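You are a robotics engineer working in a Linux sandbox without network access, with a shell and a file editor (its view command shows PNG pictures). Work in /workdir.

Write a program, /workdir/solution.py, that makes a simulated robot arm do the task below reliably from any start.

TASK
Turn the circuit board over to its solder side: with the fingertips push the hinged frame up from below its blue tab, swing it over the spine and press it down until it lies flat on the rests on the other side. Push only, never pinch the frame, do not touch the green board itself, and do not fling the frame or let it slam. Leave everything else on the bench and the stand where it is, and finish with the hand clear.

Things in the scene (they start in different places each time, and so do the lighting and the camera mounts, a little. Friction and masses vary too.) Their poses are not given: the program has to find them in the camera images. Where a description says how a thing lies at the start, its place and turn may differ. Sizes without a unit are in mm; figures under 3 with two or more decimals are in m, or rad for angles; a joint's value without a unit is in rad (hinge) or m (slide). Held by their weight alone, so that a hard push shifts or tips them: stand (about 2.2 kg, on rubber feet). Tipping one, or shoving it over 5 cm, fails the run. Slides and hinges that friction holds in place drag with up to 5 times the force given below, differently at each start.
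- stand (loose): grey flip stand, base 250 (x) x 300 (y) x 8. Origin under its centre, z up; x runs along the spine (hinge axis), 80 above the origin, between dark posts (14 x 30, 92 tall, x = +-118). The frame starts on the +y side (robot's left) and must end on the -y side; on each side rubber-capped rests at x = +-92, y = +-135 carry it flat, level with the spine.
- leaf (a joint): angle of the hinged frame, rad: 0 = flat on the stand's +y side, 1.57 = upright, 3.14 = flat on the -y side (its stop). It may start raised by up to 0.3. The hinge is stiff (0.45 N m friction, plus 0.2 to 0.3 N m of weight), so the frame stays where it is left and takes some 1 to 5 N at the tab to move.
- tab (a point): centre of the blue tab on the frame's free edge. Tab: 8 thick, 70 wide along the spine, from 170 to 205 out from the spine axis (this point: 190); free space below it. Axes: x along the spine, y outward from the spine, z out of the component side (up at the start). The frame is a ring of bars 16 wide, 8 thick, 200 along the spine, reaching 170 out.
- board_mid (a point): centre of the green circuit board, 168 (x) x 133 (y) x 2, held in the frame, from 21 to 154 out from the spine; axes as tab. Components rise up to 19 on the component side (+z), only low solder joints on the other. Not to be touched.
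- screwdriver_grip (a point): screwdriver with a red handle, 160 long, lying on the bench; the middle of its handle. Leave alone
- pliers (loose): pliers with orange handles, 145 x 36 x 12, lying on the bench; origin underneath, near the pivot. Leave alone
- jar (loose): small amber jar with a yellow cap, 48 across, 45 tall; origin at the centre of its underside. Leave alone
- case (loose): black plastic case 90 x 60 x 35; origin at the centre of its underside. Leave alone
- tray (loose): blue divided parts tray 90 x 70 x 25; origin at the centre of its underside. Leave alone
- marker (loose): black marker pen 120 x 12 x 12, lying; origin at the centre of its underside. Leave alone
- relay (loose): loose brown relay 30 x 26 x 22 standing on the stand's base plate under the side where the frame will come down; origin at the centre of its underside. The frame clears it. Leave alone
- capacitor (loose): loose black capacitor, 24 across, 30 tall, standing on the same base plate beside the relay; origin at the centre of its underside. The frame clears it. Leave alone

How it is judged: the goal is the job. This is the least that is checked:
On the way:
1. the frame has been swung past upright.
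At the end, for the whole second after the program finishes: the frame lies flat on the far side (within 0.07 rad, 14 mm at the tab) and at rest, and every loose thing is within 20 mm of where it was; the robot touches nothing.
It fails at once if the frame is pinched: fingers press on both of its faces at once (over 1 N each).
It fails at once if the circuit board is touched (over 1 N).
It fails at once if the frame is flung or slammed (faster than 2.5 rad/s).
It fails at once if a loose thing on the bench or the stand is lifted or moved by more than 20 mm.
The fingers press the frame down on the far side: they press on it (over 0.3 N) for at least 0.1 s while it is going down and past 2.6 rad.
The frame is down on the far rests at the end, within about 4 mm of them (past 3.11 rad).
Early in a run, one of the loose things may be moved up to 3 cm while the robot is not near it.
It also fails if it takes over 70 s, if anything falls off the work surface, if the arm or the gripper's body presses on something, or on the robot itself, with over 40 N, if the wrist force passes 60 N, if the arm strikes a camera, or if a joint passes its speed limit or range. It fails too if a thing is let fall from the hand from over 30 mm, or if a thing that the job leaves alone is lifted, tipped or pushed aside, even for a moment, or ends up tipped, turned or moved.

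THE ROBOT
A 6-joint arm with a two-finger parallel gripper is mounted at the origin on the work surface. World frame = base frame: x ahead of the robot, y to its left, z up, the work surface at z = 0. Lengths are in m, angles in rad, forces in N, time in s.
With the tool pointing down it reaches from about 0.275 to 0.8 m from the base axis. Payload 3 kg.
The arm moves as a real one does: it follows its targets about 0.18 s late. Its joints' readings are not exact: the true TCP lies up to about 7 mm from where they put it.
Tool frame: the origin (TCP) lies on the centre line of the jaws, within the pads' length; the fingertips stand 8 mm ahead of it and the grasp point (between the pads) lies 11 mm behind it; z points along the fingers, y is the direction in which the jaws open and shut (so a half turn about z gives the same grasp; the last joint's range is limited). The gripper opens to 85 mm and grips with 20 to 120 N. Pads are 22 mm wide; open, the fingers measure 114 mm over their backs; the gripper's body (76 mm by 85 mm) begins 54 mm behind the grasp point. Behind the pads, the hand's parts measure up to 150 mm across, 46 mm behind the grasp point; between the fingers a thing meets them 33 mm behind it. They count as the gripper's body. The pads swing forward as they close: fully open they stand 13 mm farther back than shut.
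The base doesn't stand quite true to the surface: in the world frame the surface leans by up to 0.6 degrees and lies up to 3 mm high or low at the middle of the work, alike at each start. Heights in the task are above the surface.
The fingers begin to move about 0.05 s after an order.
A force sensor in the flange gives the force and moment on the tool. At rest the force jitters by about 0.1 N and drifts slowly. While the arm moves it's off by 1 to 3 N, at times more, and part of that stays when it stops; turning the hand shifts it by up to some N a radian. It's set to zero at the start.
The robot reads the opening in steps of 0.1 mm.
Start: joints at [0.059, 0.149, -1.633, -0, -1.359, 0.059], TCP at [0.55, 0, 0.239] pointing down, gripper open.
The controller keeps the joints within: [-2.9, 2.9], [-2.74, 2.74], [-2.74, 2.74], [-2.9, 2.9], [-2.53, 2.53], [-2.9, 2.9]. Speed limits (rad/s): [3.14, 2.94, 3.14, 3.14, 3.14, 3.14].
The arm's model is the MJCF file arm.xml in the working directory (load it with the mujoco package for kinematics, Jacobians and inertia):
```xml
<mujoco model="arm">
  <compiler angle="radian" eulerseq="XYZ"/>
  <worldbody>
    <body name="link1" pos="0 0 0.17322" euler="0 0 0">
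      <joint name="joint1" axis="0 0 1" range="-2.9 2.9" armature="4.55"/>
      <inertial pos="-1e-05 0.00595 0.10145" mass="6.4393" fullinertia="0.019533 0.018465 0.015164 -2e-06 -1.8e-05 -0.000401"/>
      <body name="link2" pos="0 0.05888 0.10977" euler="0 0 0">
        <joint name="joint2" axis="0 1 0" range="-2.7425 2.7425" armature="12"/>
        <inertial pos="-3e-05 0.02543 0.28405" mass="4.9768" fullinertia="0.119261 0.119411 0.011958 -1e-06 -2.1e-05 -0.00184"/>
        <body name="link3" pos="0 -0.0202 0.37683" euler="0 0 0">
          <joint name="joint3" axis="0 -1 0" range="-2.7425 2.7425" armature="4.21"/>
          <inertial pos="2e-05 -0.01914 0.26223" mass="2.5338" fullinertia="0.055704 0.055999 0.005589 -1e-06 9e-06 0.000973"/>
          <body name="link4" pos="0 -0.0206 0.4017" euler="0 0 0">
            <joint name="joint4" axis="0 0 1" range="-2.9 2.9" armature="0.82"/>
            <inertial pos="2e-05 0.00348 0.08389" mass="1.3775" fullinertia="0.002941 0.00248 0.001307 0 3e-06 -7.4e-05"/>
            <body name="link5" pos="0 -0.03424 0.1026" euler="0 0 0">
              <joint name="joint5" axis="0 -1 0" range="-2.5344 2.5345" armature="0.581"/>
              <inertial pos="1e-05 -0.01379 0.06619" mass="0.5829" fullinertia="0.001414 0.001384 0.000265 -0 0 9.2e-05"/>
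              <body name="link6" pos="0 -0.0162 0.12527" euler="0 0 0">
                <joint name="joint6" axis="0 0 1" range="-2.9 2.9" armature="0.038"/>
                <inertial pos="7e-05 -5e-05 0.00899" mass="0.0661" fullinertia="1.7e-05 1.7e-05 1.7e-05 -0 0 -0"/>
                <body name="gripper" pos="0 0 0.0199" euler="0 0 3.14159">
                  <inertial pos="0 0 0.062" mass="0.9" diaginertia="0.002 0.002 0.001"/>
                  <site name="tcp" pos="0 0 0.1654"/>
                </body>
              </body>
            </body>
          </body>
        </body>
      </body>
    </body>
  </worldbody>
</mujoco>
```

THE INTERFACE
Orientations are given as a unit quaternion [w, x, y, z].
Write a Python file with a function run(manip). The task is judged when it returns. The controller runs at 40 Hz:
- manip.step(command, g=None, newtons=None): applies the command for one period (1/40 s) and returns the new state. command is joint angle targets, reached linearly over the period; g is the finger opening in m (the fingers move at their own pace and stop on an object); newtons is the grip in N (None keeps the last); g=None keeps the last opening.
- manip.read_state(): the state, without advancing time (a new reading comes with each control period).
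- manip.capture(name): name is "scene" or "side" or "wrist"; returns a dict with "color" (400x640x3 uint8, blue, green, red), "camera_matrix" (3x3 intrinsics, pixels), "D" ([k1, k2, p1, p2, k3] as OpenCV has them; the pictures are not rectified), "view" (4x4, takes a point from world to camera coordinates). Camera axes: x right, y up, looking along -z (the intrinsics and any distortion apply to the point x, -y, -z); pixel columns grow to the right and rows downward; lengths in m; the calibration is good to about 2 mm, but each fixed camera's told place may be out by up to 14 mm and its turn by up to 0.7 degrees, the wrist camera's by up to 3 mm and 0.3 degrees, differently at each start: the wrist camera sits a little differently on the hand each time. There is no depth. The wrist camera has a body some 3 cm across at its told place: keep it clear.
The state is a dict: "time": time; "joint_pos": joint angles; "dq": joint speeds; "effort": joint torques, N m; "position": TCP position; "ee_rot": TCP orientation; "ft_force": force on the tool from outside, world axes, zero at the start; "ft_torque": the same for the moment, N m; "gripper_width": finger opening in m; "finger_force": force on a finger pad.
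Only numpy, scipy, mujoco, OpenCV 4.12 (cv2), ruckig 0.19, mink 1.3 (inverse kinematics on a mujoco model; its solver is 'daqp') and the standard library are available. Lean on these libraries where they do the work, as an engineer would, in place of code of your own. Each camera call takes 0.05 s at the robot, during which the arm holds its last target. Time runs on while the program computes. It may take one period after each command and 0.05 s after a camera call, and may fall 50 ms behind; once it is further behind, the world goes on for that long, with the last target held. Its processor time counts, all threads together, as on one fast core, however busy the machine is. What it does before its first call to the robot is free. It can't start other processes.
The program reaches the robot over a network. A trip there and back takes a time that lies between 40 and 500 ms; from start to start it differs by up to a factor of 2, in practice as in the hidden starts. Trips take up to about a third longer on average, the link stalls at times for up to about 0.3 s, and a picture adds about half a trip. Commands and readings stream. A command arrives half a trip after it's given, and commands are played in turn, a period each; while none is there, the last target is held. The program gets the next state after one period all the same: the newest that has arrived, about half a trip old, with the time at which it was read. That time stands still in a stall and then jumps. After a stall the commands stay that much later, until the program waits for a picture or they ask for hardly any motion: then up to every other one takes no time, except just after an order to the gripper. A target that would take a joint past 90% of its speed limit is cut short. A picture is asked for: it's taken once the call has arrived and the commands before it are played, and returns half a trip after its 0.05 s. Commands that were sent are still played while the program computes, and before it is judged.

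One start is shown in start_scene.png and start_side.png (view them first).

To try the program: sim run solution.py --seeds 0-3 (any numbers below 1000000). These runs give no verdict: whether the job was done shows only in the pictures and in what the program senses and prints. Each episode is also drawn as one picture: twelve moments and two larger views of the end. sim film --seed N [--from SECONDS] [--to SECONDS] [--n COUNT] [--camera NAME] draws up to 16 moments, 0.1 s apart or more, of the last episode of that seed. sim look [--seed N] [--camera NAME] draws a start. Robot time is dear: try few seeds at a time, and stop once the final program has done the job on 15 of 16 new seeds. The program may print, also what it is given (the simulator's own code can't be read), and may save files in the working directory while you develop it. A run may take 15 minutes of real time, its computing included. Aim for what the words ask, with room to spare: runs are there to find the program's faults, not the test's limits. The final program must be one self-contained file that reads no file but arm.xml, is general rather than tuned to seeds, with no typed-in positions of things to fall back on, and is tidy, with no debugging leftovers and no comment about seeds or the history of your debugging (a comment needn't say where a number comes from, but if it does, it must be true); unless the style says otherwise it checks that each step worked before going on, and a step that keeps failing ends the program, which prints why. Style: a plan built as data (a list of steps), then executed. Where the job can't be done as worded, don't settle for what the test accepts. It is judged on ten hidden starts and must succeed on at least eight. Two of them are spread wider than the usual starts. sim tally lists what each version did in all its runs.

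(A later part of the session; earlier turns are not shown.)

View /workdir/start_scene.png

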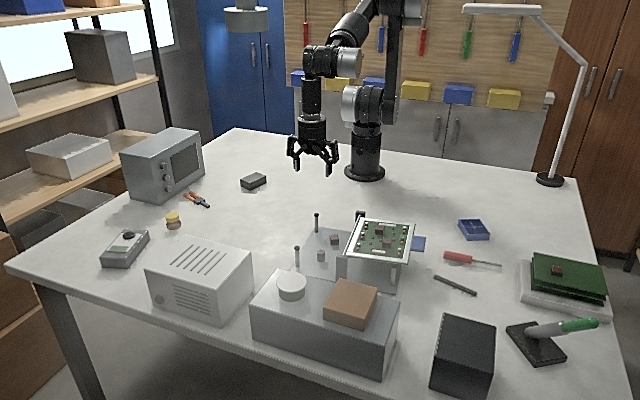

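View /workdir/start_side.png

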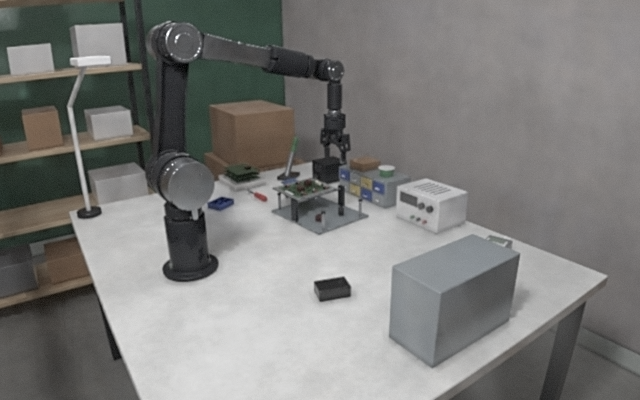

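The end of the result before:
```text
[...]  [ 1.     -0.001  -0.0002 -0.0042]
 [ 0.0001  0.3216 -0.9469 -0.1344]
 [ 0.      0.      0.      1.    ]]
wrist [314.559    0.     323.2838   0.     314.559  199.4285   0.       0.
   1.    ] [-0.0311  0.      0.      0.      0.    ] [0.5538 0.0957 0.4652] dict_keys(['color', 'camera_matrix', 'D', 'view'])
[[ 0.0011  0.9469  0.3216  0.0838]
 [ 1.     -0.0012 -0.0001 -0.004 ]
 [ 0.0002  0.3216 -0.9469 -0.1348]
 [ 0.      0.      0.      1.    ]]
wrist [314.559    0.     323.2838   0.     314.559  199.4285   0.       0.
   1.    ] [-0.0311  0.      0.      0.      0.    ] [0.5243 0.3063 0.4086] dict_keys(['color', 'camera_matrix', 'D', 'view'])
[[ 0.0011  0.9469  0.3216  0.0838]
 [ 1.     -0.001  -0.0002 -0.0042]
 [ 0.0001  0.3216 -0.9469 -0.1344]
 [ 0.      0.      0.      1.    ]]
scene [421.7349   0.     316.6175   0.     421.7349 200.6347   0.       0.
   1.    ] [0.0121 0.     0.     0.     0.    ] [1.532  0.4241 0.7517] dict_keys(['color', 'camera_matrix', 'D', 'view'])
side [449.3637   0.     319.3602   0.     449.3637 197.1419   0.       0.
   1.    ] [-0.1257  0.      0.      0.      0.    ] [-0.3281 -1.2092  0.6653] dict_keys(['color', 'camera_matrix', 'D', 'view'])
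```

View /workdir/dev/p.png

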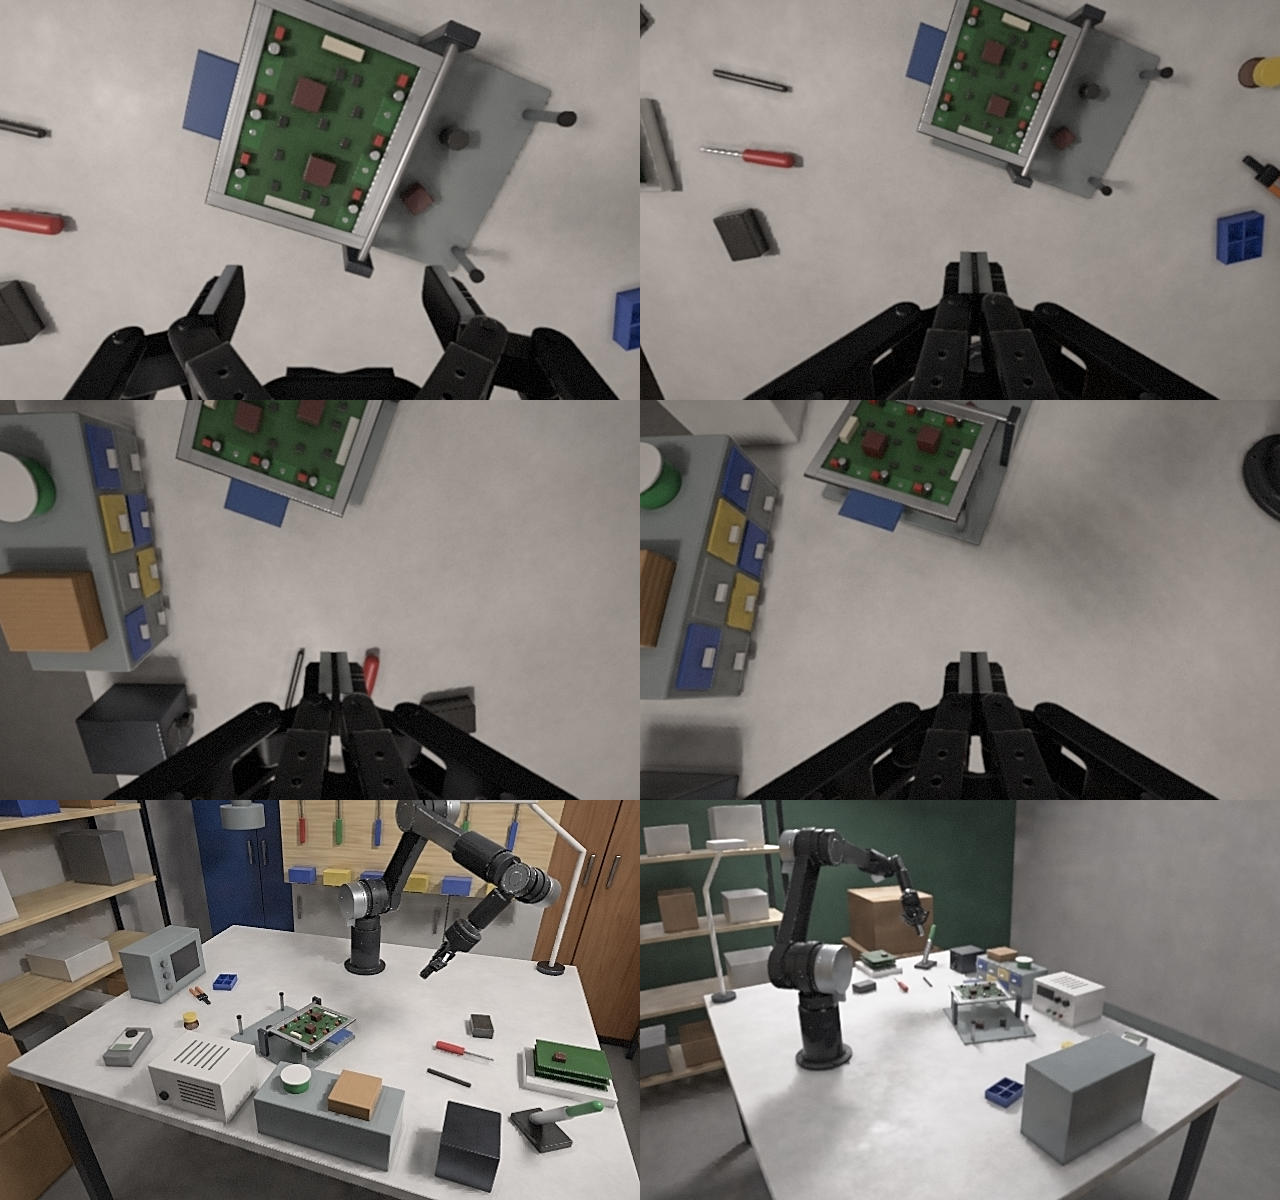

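```bash
cd /workdir; python -c "
import pickle,cv2,numpy as np
o=pickle.load(open('dev/probe0.pkl','rb'))
r=lambda I:cv2.resize(I,(900,600),interpolation=cv2.INTER_CUBIC)
a=r(o[2][1]['color'][0:280,170:590]);b=r(o[5][1]['color'][0:160,150:390]);c=r(o[0][1]['color'][180:290,215:380]);d=r(o[1][1]['color'][160:250,280:415])
cv2.imwrite('dev/p.png',np.vstack([np.hstack([a,b]),np.hstack([c,d])]))"
```

View /workdir/dev/p.png

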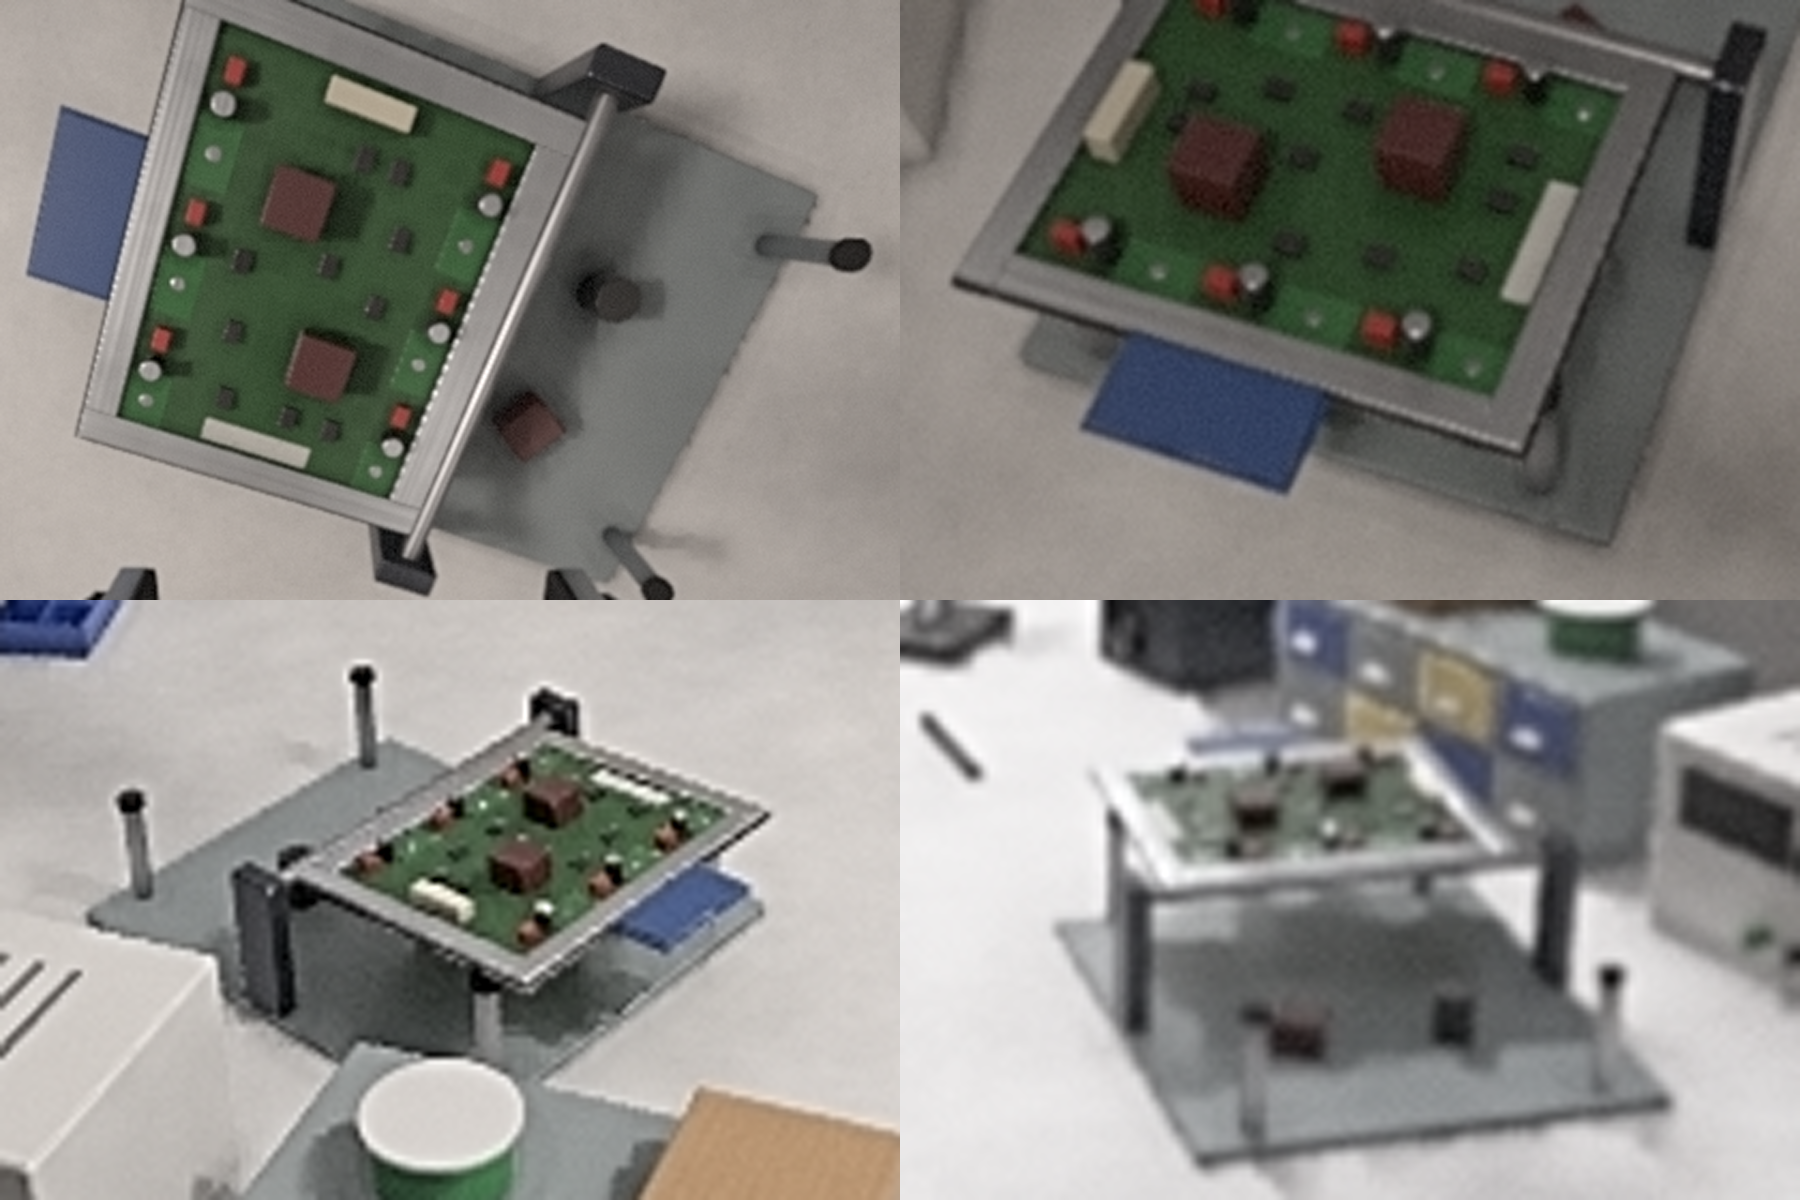

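```bash
cd /workdir; cat > dev/tri.py <<'E'
import pickle,cv2,numpy as np
np.set_printoptions(precision=3,suppress=True)
o=pickle.load(open('dev/probe0.pkl','rb'))
def ray(c,uv):
    T=np.linalg.inv(c['view']); x,y=cv2.undistortPoints(np.array([[uv]],float),c['camera_matrix'],np.array(c['D']))[0,0]
    d=T[:3,:3]@[x,-y,-1]; return T[:3,3],d/np.linalg.norm(d)
def tri(*rs):
    A=sum(np.eye(3)-np.outer(d,d) for p,d in rs); b=sum((np.eye(3)-np.outer(d,d))@p for p,d in rs); X=np.linalg.solve(A,b)
    return X,[round(np.linalg.norm(np.cross(X-p,d)),3) for p,d in rs]
def gnd(r,z=0): p,d=r; return p+d*(z-p[2])/d[2]
S,D=o[6][1],o[7][1]
print('lamp base',tri(ray(S,(551,168)),ray(D,(83,198))))
print('lamp elbow',tri(ray(S,(584,50)),ray(D,(67,92))))
print('tape',tri(ray(S,(296,274)),ray(D,(382,159))))
print('brown',tri(ray(S,(355,284)),ray(D,(360,151))))
print('iron tip',tri(ray(S,(600,306)),ray(D,(293,127))))
print('black',tri(ray(S,(471,316)),ray(D,(325,148))))
print('white',tri(ray(S,(204,256)),ray(D,(430,180))))
print('white near corner',tri(ray(S,(188,236)),ray(D,(436,193))), gnd(ray(D,(436,226))),gnd(ray(D,(397,211))))
print('cab',gnd(ray(D,(385,202))),gnd(ray(D,(340,184))))
S0=o[0][1]
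print('lamp head',tri(ray(S0,(495,4)),ray(D,(88,45))))
E
python dev/tri.py
```

```text
lamp base (array([-0.195,  0.713,  0.004]), [np.float64(0.0), np.float64(0.0)])
lamp elbow (array([-0.193,  0.707,  0.443]), [np.float64(0.003), np.float64(0.003)])
tape (array([0.892, 0.113, 0.153]), [np.float64(0.004), np.float64(0.004)])
brown (array([0.88 , 0.244, 0.157]), [np.float64(0.005), np.float64(0.005)])
iron tip (array([0.808, 0.688, 0.185]), [np.float64(0.005), np.float64(0.005)])
black (array([0.854, 0.475, 0.122]), [np.float64(0.002), np.float64(0.002)])
white (array([ 0.898, -0.135,  0.135]), [np.float64(0.007), np.float64(0.007)])
white near corner (array([ 0.831, -0.229,  0.126]), [np.float64(0.005), np.float64(0.005)]) [ 0.846 -0.241  0.   ] [ 0.822 -0.062  0.   ]
cab [0.846 0.034 0.   ] [0.82  0.306 0.   ]
lamp head (array([-0.131,  0.402,  0.605]), [np.float64(0.014), np.float64(0.014)])
```

```bash
cd /workdir; cat > solution.py <<'E'
"""Turn the hinged circuit-board frame over by pushing its tab with the shut fingertips.

The wrist camera finds the stand by fitting the outlines of the board and the tab. The shut
fingers go in under the tab at a slant and follow it round the spine, always on its solder-side
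face, turning until they point down. They then creep down until the wrist feels the rests.

Leaf coordinates: x along the spine, y outward from it, z out of the component side.
"""
from dataclasses import dataclass, replace
from itertools import product
from typing import Callable

import cv2
import mink
import mujoco
import numpy as np
from ruckig import InputParameter, Ruckig, Trajectory
from scipy.interpolate import CubicSpline
from scipy.ndimage import gaussian_filter1d, map_coordinates
from scipy.optimize import least_squares
from scipy.spatial.transform import Rotation

PERIOD = 1 / 40
TIME_LIMIT = 70.0

# The stand and its leaf.
SPINE_HEIGHT = 0.080
BOARD_HALF_WIDTH, BOARD_IN, BOARD_OUT, BOARD_HALF_THICK = 0.084, 0.021, 0.154, 0.001
TAB_HALF_WIDTH, TAB_IN, TAB_OUT = 0.035, 0.170, 0.205
FRAME_HALF_THICK = 0.004
START_ANGLES = (0.0, 0.15, 0.3)

# The hand. It pushes with the fingertips' edge on the camera's side (tool +x).
PUSH_EDGE = np.array([0.011, 0.0, 0.008])
SURVEY_SPOTS = ((0.53, 0.11, 0.49), (0.53, 0.00, 0.49), (0.50, 0.22, 0.47))
MAX_WRIST_REACH = 0.80

# The push.
ENTRY_PITCH = np.radians(36)
ENTRY_GAP = 0.010
HOVER_OUT, HOVER_UP = 0.250, 0.045
SWING_END = np.pi - 0.09
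PRESS_END = np.pi + 0.09
SWING_RATE = 0.40
PRESS_RATE = 0.016
BUMP_FORCE, SWING_FORCE, SEAT_FORCE = 8.0, 30.0, 5.0


class StepFailed(Exception):
    """A step did not do what it was meant to."""


def turn(axis, angle):
    return Rotation.from_euler(axis, angle).as_matrix()


@dataclass(frozen=True)
class Leaf:
    """The middle of the spine, the stand's turn about the vertical and the hinge angle."""
    x: float
    y: float
    z: float
    yaw: float
    angle: float

    @property
    def spine(self):
        return np.array([self.x, self.y, self.z])

    @property
    def axes(self):
        return Rotation.from_euler("ZX", [self.yaw, self.angle]).as_matrix()

    def at(self, angle):
        return replace(self, angle=angle)

    def to_world(self, points):
        return np.asarray(points) @ self.axes.T + self.spine

    def distance_to(self, other):
        """How far apart two estimates put the spine or the tab, whichever is more."""
        marks = [[0, 0, 0], [0, TAB_OUT, 0]]
        return np.linalg.norm(self.to_world(marks) - other.to_world(marks), axis=1).max()

    def __str__(self):
        return (f"spine at ({self.x:.3f}, {self.y:.3f}, {self.z:.3f}), "
                f"turned {self.yaw:.3f}, hinge {self.angle:.3f}")


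# ---------------------------------------------------------------- seeing

class Picture:
    """A camera shot with its geometry and its greenness and blueness."""

    def __init__(self, shot):
        self.matrix = np.asarray(shot["camera_matrix"], float)
        self.distortion = np.asarray(shot["D"], float)
        view = np.diag([1.0, -1.0, -1.0]) @ np.asarray(shot["view"], float)[:3]
        self.rotation, self.shift = view[:, :3], view[:, 3]
        self.centre = -self.rotation.T @ self.shift
        b, g, r = cv2.split(cv2.GaussianBlur(shot["color"].astype(np.float32), (0, 0), 0.8))
        level = (b + g + r) / 3 + 15
        self.colour = {"green": g - (b + r) / 2, "blue": b - (g + r) / 2}
        self.mask = {"green": g - np.maximum(b, r) > 0.13 * level,
                     "blue": (b - r > 0.25 * level) & (b - g > 0.10 * level)}

    def project(self, points):
        local = np.reshape(points, (-1, 3)) @ self.rotation.T + self.shift
        local[:, 2] = np.maximum(local[:, 2], 1e-3)
        local[:, :2] = np.clip(local[:, :2], -1.5 * local[:, 2:], 1.5 * local[:, 2:])
        pixels, _ = cv2.projectPoints(local, np.zeros(3), np.zeros(3), self.matrix, self.distortion)
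        return pixels.reshape(np.shape(points)[:-1] + (2,))

    def point_at_height(self, pixel, height):
        u, v = cv2.undistortPoints(np.array([[pixel]], float), self.matrix, self.distortion)[0, 0]
        ray = self.rotation.T @ [u, v, 1.0]
        return self.centre + ray * (height - self.centre[2]) / ray[2]

    def shows(self, pixels):
        rows, columns = self.mask["green"].shape
        return np.all((pixels >= 0) & (pixels <= [columns - 1, rows - 1]), axis=-1)

    def share(self, colour, pixels):
        """The share of the pixels (last but one axis) that have the colour."""
        seen = self.shows(pixels)
        index = np.where(seen[..., None], np.rint(pixels), 0).astype(int)
        return (self.mask[colour][index[..., 1], index[..., 0]] & seen).mean(axis=-1)

    def green_patches(self, count=3):
        """Pixel centres of the largest green patches."""
        mask = cv2.morphologyEx(self.mask["green"].astype(np.uint8), cv2.MORPH_CLOSE, np.ones((7, 7)))
        _, _, stats, centres = cv2.connectedComponentsWithStats(mask)
        areas = stats[1:, cv2.CC_STAT_AREA]
        return [centres[1 + i] for i in np.argsort(-areas)[:count] if areas[i] > 400]


def grid(xs, ys):
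    return np.array([(x, y, 0.0) for x in xs for y in ys])


BOARD_POINTS = grid(np.linspace(-0.076, 0.076, 5), np.linspace(0.029, 0.146, 4))
TAB_POINTS = grid((-0.028, -0.020, 0.020, 0.028), (0.179, 0.197))
RIM_POINTS = np.vstack([grid((-0.094, 0.094), (0.04, 0.09, 0.14)),
                        grid((-0.06, 0.0, 0.06), (0.011, 0.163))])

# Outline edges: colour, the two ends and the outward direction.
EDGES = [("green", (-BOARD_HALF_WIDTH, BOARD_IN), (BOARD_HALF_WIDTH, BOARD_IN), (0, -1)),
         ("green", (-BOARD_HALF_WIDTH, BOARD_OUT), (BOARD_HALF_WIDTH, BOARD_OUT), (0, 1)),
         ("green", (-BOARD_HALF_WIDTH, BOARD_IN), (-BOARD_HALF_WIDTH, BOARD_OUT), (-1, 0)),
         ("green", (BOARD_HALF_WIDTH, BOARD_IN), (BOARD_HALF_WIDTH, BOARD_OUT), (1, 0)),
         ("blue", (-TAB_HALF_WIDTH, TAB_OUT), (TAB_HALF_WIDTH, TAB_OUT), (0, 1)),
         ("blue", (-TAB_HALF_WIDTH, TAB_IN), (-TAB_HALF_WIDTH, TAB_OUT), (-1, 0)),
         ("blue", (TAB_HALF_WIDTH, TAB_IN), (TAB_HALF_WIDTH, TAB_OUT), (1, 0))]
EDGE_SPACING = 0.004


def likeness(picture, leaves):
    """For each pose, how well the colours agree: green board, blue tab, no green on the frame."""
    model = np.vstack([BOARD_POINTS, TAB_POINTS, RIM_POINTS])
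    axes = Rotation.from_euler("ZX", [(leaf.yaw, leaf.angle) for leaf in leaves]).as_matrix()
    spines = np.array([leaf.spine for leaf in leaves])
    pixels = picture.project(np.einsum("nij,kj->nki", axes, model) + spines[:, None])
    board, tab, rim = np.split(pixels, np.cumsum([len(BOARD_POINTS), len(TAB_POINTS)]), axis=1)
    return (picture.share("green", board) + 0.5 * picture.share("blue", tab)
            - 0.7 * picture.share("green", rim))


def poses_near_green(picture):
    """Candidate start poses that put the board on one of the green patches."""
    middle = (BOARD_IN + BOARD_OUT) / 2
    shifts = (-0.012, 0.0, 0.012)
    leaves = []
    for patch, angle in product(picture.green_patches(), START_ANGLES):
        board = picture.point_at_height(patch, SPINE_HEIGHT + middle * np.sin(angle))
        out = middle * np.cos(angle)
        for yaw, dx, dy in product(np.radians(np.arange(-70, 71, 7)), shifts, shifts):
            leaves.append(Leaf(board[0] + dx + out * np.sin(yaw), board[1] + dy - out * np.cos(yaw),
                               SPINE_HEIGHT, yaw, angle))
    return leaves


def outline_points(leaf, eye):
    """Points of the outline seen from the eye, allowing for the thickness of the tab and bars."""
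    eye = leaf.axes.T @ (eye - leaf.spine)
    for colour, start, end, outward in EDGES:
        from_outside = np.dot(eye[:2] - start, outward) > 0
        if colour == "green":
            height = FRAME_HALF_THICK if from_outside else BOARD_HALF_THICK
        else:
            height = -FRAME_HALF_THICK if from_outside else FRAME_HALF_THICK
        count = int(np.linalg.norm(np.subtract(end, start)) / EDGE_SPACING)
        points = np.linspace((*start, height), (*end, height), count)[1:-1]
        yield colour, points * [1, 1, np.sign(eye[2])], np.array([*outward, 0.0])


def match_outline(picture, leaf, window):
    """Find, within a window of pixels across each outline point, where its colour ends.

    Returns the leaf points, the pixels found, the image normals and the edges' numbers.
    """
    offsets = np.arange(-window, window + 0.1, 0.25)
    matches = []
    for edge, (colour, points, outward) in enumerate(outline_points(leaf, picture.centre)):
        pixels = picture.project(leaf.to_world(points))
        normals = np.gradient(pixels, axis=0)[:, ::-1] * [1, -1]
        outside = picture.project(leaf.to_world(points + 0.002 * outward)) - pixels
        normals *= np.sign((normals * outside).sum(axis=1, keepdims=True))
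        normals /= np.linalg.norm(normals, axis=1, keepdims=True) + 1e-9
        lines = pixels[:, None] + offsets[:, None] * normals[:, None]
        profile = map_coordinates(picture.colour[colour], [lines[..., 1], lines[..., 0]],
                                  order=1, mode="nearest")
        fall = -4 * gaussian_filter1d(profile, 3, axis=1, order=1, mode="nearest")
        best = fall.argmax(axis=1)
        good = picture.shows(pixels) & (fall.max(axis=1) > 1.5)
        found = pixels + offsets[best, None] * normals
        matches.append((points[good], found[good], normals[good], np.full(good.sum(), edge)))
    return [np.concatenate(column) for column in zip(*matches)]


def fit_leaf(picture, candidates):
    """Take the likeliest candidate pose and refine it until its outline lies on the picture's."""
    if not candidates:
        raise StepFailed("no green board in the picture")
    leaf = candidates[likeness(picture, candidates).argmax()]
    for window in (12, 9, 6, 4, 3):
        points, found, normals, edges = match_outline(picture, leaf, window)
        if len(points) < 40:
            raise StepFailed("too little of the board's outline is in the picture")

        def misfit(pose):
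            across = ((picture.project(Leaf(*pose).to_world(points)) - found) * normals).sum(axis=1)
            return np.append(across, (pose[2] - SPINE_HEIGHT) / 0.004)

        fit = least_squares(misfit, [*leaf.spine, leaf.yaw, leaf.angle], loss="cauchy",
                            f_scale=window / 4, x_scale=[1, 1, 1, 8, 8], max_nfev=15)
        leaf = Leaf(*fit.x)
    support = np.bincount(edges[np.abs(fit.fun[:-1]) < 1.5], minlength=len(EDGES))
    if support[:4].min() < 6 or support[4:].sum() < 8 or abs(leaf.z - SPINE_HEIGHT) > 0.025:
        raise StepFailed(f"the outline does not fit the picture ({leaf}; edge support {support})")
    return leaf


# ---------------------------------------------------------------- moving

class Arm:
    """Kinematics and smooth, force-guarded motion."""

    def __init__(self, manip):
        self.manip = manip
        self.model = mujoco.MjModel.from_xml_path("arm.xml")
        self.configuration = mink.Configuration(self.model)
        self.task = mink.FrameTask("tcp", "site", position_cost=1.0, orientation_cost=0.3,
                                   lm_damping=0.1)
        self.limits = [mink.ConfigurationLimit(self.model, min_distance_from_limits=0.05)]
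        self.state = manip.read_state()
        self.home = np.array(self.state["joint_pos"])
        self.target = self.home.copy()
        self.forces = [np.array(self.state["ft_force"])]

    def solve(self, pose, guess):
        """Joint angles for a TCP pose (position, rotation matrix), near the guess."""
        position, rotation = pose
        self.configuration.update(np.array(guess))
        self.task.set_target(mink.SE3.from_rotation_and_translation(
            mink.SO3.from_matrix(rotation), np.asarray(position, float)))
        for _ in range(100):
            if np.linalg.norm(self.task.compute_error(self.configuration)) < 5e-5:
                return self.configuration.q
            move = mink.solve_ik(self.configuration, [self.task], 1.0, "daqp", 1e-8, limits=self.limits)
            self.configuration.integrate_inplace(move / max(1.0, np.abs(move).max() / 0.3), 1.0)
        raise StepFailed(f"the hand cannot reach {np.round(position, 3)}")

    def target_pose(self):
        self.configuration.update(self.target)
        tcp = self.configuration.get_transform_frame_to_world("tcp", "site")
        return tcp.translation(), tcp.rotation().as_matrix()

    def wrist_reach(self, pose):
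        """Distance from the shoulder to the wrist centre with the hand at this pose."""
        position, rotation = pose
        model = self.model
        hand = model.body("link6").pos[2] + model.body("gripper").pos[2] + model.site("tcp").pos[2]
        shoulder = [0, 0, model.body("link1").pos[2] + model.body("link2").pos[2]]
        return np.linalg.norm(position - hand * rotation[:, 2] - shoulder)

    def force(self, samples=3):
        return np.median(self.forces[-samples:], axis=0)

    def step(self, joints):
        """Command one period, with the fingers shut."""
        self.target = np.array(joints)
        self.state = self.manip.step(self.target, 0.0, 40.0)
        self.forces.append(np.array(self.state["ft_force"]))

    def settle(self):
        """Hold until the readings show that the arm has arrived and stands still."""
        for _ in range(80):
            self.step(self.target)
            if (np.abs(self.state["joint_pos"] - self.target).max() < 0.004
                    and np.abs(self.state["dq"]).max() < 0.012):
                return

    @staticmethod
    def profile(start, end, speed, acceleration):
        """A jerk-limited rest-to-rest move, sampled every period."""
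        count = len(start)
        request, trajectory = InputParameter(count), Trajectory(count)
        request.current_position, request.target_position = list(start), list(end)
        request.max_velocity = [speed] * count
        request.max_acceleration = [acceleration] * count
        request.max_jerk = [5 * acceleration] * count
        Ruckig(count).calculate(request, trajectory)
        times = np.arange(1, np.ceil(trajectory.duration / PERIOD) + 1) * PERIOD
        return np.array([trajectory.at_time(min(t, trajectory.duration))[0] for t in times])

    def move_to(self, pose):
        """A move through free space."""
        for joints in self.profile(self.target, self.solve(pose, self.target), 1.2, 2.5):
            self.step(joints)

    def follow(self, path, start, end, speed, stop=lambda: False):
        """Follow the poses path(u) from start to end. Returns the u at which stop() came true."""
        knots = np.linspace(start, end, int(np.clip(4 * abs(end - start) / speed, 6, 40)))
        joints = [self.target]
        for u in knots:
            joints.append(self.solve(path(u), joints[-1]))
        spline = CubicSpline(np.linspace(0, 1, len(knots)), joints[1:])
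        for (u,) in self.profile([start], [end], speed, 2 * speed):
            self.step(spline((u - start) / (end - start)))
            if stop():
                return u
        return None

    def move_straight(self, pose, speed, stop=lambda: False):
        """Move along a line, turning evenly. Returns whether it got there."""
        origin, rotation = self.target_pose()
        shift = pose[0] - origin
        twist = Rotation.from_matrix(pose[1] @ rotation.T).as_rotvec()
        length = max(np.linalg.norm(shift), 0.2 * np.linalg.norm(twist), 1e-3)

        def line(u):
            return origin + u * shift, Rotation.from_rotvec(u * twist).as_matrix() @ rotation

        return self.follow(line, 0.0, 1.0, speed / length, stop) is None

    def look(self):
        self.settle()
        return Picture(self.manip.capture("wrist"))


def hand_rotation(heading, pitch):
    """Fingers pointing to -y turned by heading, pitch below level, the camera uppermost."""
    return turn("z", heading - np.pi / 2) @ turn("y", pitch - np.pi / 2) @ turn("x", np.pi)


def ease(value, start, end):
    u = np.clip((value - start) / (end - start), 0, 1)
    return u * u * (3 - 2 * u)


@dataclass(frozen=True)
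class Swing:
    """The hand's poses round the spine. Skew turns the hand to bring a far stand within reach."""
    leaf: Leaf
    skew: float

    def rotation(self, angle):
        progress = ease(angle, 0.3, 2.5)
        return hand_rotation(self.leaf.yaw + self.skew * (1 - progress),
                             ENTRY_PITCH + (np.pi / 2 - ENTRY_PITCH) * progress)

    def place(self, angle, out, up):
        """The TCP pose that puts the pushing edge at (0, out, up) of the leaf at this angle."""
        rotation = self.rotation(angle)
        return self.leaf.at(angle).to_world([0, out, up]) - rotation @ PUSH_EDGE, rotation

    def pose(self, angle, gap=0.0, back=0.0):
        """The pose that carries the tab at this angle, less a gap, drawn back along the fingers.

        While the fingers slant away from the tab's face, its outer edge rides on their side;
        they draw outward a little meanwhile, so that their friction lifts rather than shoves.
        """
        fingers = self.leaf.at(angle).axes.T @ self.rotation(angle)[:, 2]
        slant = max(np.arctan2(-fingers[2], -fingers[1]), 0.0) if angle < np.pi / 2 else 0.0
        out = 0.187 + 0.005 * ease(angle, -0.1, 0.7) - 0.003 * ease(angle, 0.7, 2.5)
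        up = -FRAME_HALF_THICK - (TAB_OUT - out) * np.tan(slant) - gap
        position, rotation = self.place(angle, out, up)
        return position - back * rotation[:, 2], rotation

    def hover(self):
        """Just outside the tab, with the board and the tab in the camera's view."""
        return self.place(self.leaf.angle, HOVER_OUT, HOVER_UP)


# ---------------------------------------------------------------- the steps

class Job:
    """The steps of the job and what they hand on to each other."""

    def __init__(self, manip):
        self.arm = Arm(manip)
        self.leaf = None
        self.swing = None
        self.surveys = 0
        self.free_force = np.zeros(3)
        self.swing_force = np.zeros(3)
        self.engaged = False

    def overloaded(self, limit):
        return lambda: np.linalg.norm(self.arm.force() - self.free_force) > limit

    def plan_swing(self):
        """Choose the least skew that keeps the wrist well within reach and off the far side."""
        for skew in np.radians(np.arange(0, 46, 5)):
            self.swing = Swing(self.leaf, skew)
            poses = [self.swing.hover()] + [self.swing.pose(a) for a in np.linspace(0, 1.5, 6)]
            if max(map(self.arm.wrist_reach, poses)) < MAX_WRIST_REACH:
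                return

    def overhead(self):
        """A pose from which the camera sees the board on the far side, past the fingers."""
        return self.leaf.at(0.0).to_world([0, -0.03, 0.26]), hand_rotation(self.leaf.yaw, np.pi / 2)

    def survey(self):
        spot = SURVEY_SPOTS[self.surveys % len(SURVEY_SPOTS)]
        self.surveys += 1
        self.arm.move_to((np.array(spot), hand_rotation(0.0, np.pi / 2)))
        picture = self.arm.look()
        self.leaf = fit_leaf(picture, poses_near_green(picture))
        return self.leaf

    def line_up(self):
        """Measure from beside the tab, and again if it was not where it was thought to be."""
        for _ in range(3):
            self.plan_swing()
            self.arm.move_to(self.swing.hover())
            picture = self.arm.look()
            expected, self.leaf = self.leaf, fit_leaf(picture, [self.leaf] + poses_near_green(picture))
            if self.leaf.distance_to(expected) < 0.012:
                self.swing = replace(self.swing, leaf=self.leaf)
                return self.leaf
        raise StepFailed("the measurements of the stand keep disagreeing")

    def slide_under(self):
        angle = self.leaf.angle
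        self.free_force = self.arm.force(5)
        self.engaged = True
        bumped = self.overloaded(BUMP_FORCE)
        if not (self.arm.move_straight(self.swing.pose(angle, ENTRY_GAP, back=0.045), 0.08, bumped)
                and self.arm.move_straight(self.swing.pose(angle, ENTRY_GAP), 0.03, bumped)):
            raise StepFailed("the fingers bumped into something on the way under the tab")
        seen = fit_leaf(self.arm.look(), [self.leaf])
        if seen.distance_to(self.leaf) > 0.010:
            raise StepFailed(f"the tab is not over the fingertips ({seen})")
        return seen

    def swing_over(self):
        self.free_force = self.arm.force(5)
        overloaded = self.overloaded(SWING_FORCE)
        start = self.leaf.angle
        self.arm.move_straight(self.swing.pose(start), 0.015, overloaded)
        if self.arm.follow(self.swing.pose, start, SWING_END, SWING_RATE, overloaded) is not None:
            raise StepFailed("the frame resists too much")
        self.swing_force = self.arm.force(24)
        picture = self.arm.look()
        blue = picture.share("blue", picture.project(self.leaf.at(SWING_END).to_world(TAB_POINTS)))
        if blue < 0.3:
            raise StepFailed("the tab did not come over with the fingers")
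        return f"pushing with {np.round(self.swing_force - self.free_force, 1)} N, blue {blue}"

    def press_down(self):
        def seated():
            return self.arm.force()[2] - self.swing_force[2] > SEAT_FORCE

        angle = self.arm.follow(self.swing.pose, SWING_END, PRESS_END, PRESS_RATE, seated)
        if angle is None:
            raise StepFailed("the fingers did not feel the frame meet its rests")
        return f"rests felt at a commanded angle of {angle:.3f}"

    def lift_off(self):
        position, rotation = self.arm.target_pose()
        self.arm.move_straight((position + [0, 0, 0.06], rotation), 0.08)
        self.engaged = False
        self.arm.move_to(self.overhead())

    def check_flat(self):
        picture = self.arm.look()
        seen = fit_leaf(picture, [self.leaf.at(a) for a in np.arange(np.pi, 2.3, -0.05)])
        if abs(seen.angle - np.pi) > 0.06:
            raise StepFailed(f"the frame is not flat ({seen})")
        return seen


@dataclass(frozen=True)
class Step:
    name: str
    action: Callable


PLAN = [
    Step("find the stand", Job.survey),
    Step("line up beside the tab", Job.line_up),
    Step("slide under the tab", Job.slide_under),
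    Step("swing the frame over", Job.swing_over),
    Step("press it onto the rests", Job.press_down),
    Step("lift the hand clear", Job.lift_off),
    Step("check that it lies flat", Job.check_flat),
]


def run(manip):
    job = Job(manip)
    for step in PLAN:
        try:
            print(step.name, step.action(job), job.arm.state["time"])
        except StepFailed as failure:
            print(step.name, "failed", failure)
            return
E
cat > dev/off.py <<'E'
import sys,pickle,cv2,numpy as np,time
sys.path.insert(0,'.'); import solution as S
def overlay(c,leaf):
    P=S.Picture(c); I=cv2.resize(c['color'],None,fx=2,fy=2,interpolation=cv2.INTER_CUBIC)
    def dot(p,col):
        for u in P.project(np.array(p)): cv2.circle(I,tuple(np.rint((u*2+.5)*8).astype(int).tolist()),8,col,-1,cv2.LINE_AA,3)
    if leaf is not None:
        for col,p,o in S.outline_points(leaf,P.centre): dot(leaf.to_world(p),(0,0,255))
        dot(leaf.at(0).to_world([[x,y,-.004] for x in(-.092,.092) for y in(-.135,.135)]+[[x+a,b,.012] for x in(-.118,.118) for a in(-.007,.007) for b in(-.015,.015)]),(0,255,255))
    return I
if __name__=='__main__':
    o=pickle.load(open('dev/probe0.pkl','rb')); Is=[]
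    for n,c,s in o[2:6]:
        t=time.time();P=S.Picture(c)
        try: l=S.fit_leaf(P,S.poses_near_green(P))
        except S.StepFailed as e: print(e); l=None
        print(l,time.time()-t); Is.append(overlay(c,l))
    cv2.imwrite('dev/p.png',cv2.resize(np.vstack([np.hstack(Is[:2]),np.hstack(Is[2:])]),None,fx=.75,fy=.75,interpolation=cv2.INTER_AREA))
E
python dev/off.py
```

View /workdir/dev/p.png

```text
spine at (0.569, -0.072, 0.073), turned -0.335, hinge 0.038 0.2106466293334961
spine at (0.571, -0.073, 0.070), turned -0.333, hinge 0.047 0.15168142318725586
the outline does not fit the picture (spine at (0.571, -0.071, 0.078), turned -0.333, hinge 0.004; edge support [ 0 40 14 11 15  6  6])
None 0.16706299781799316
spine at (0.572, -0.071, 0.073), turned -0.334, hinge 0.045 0.1623985767364502
```

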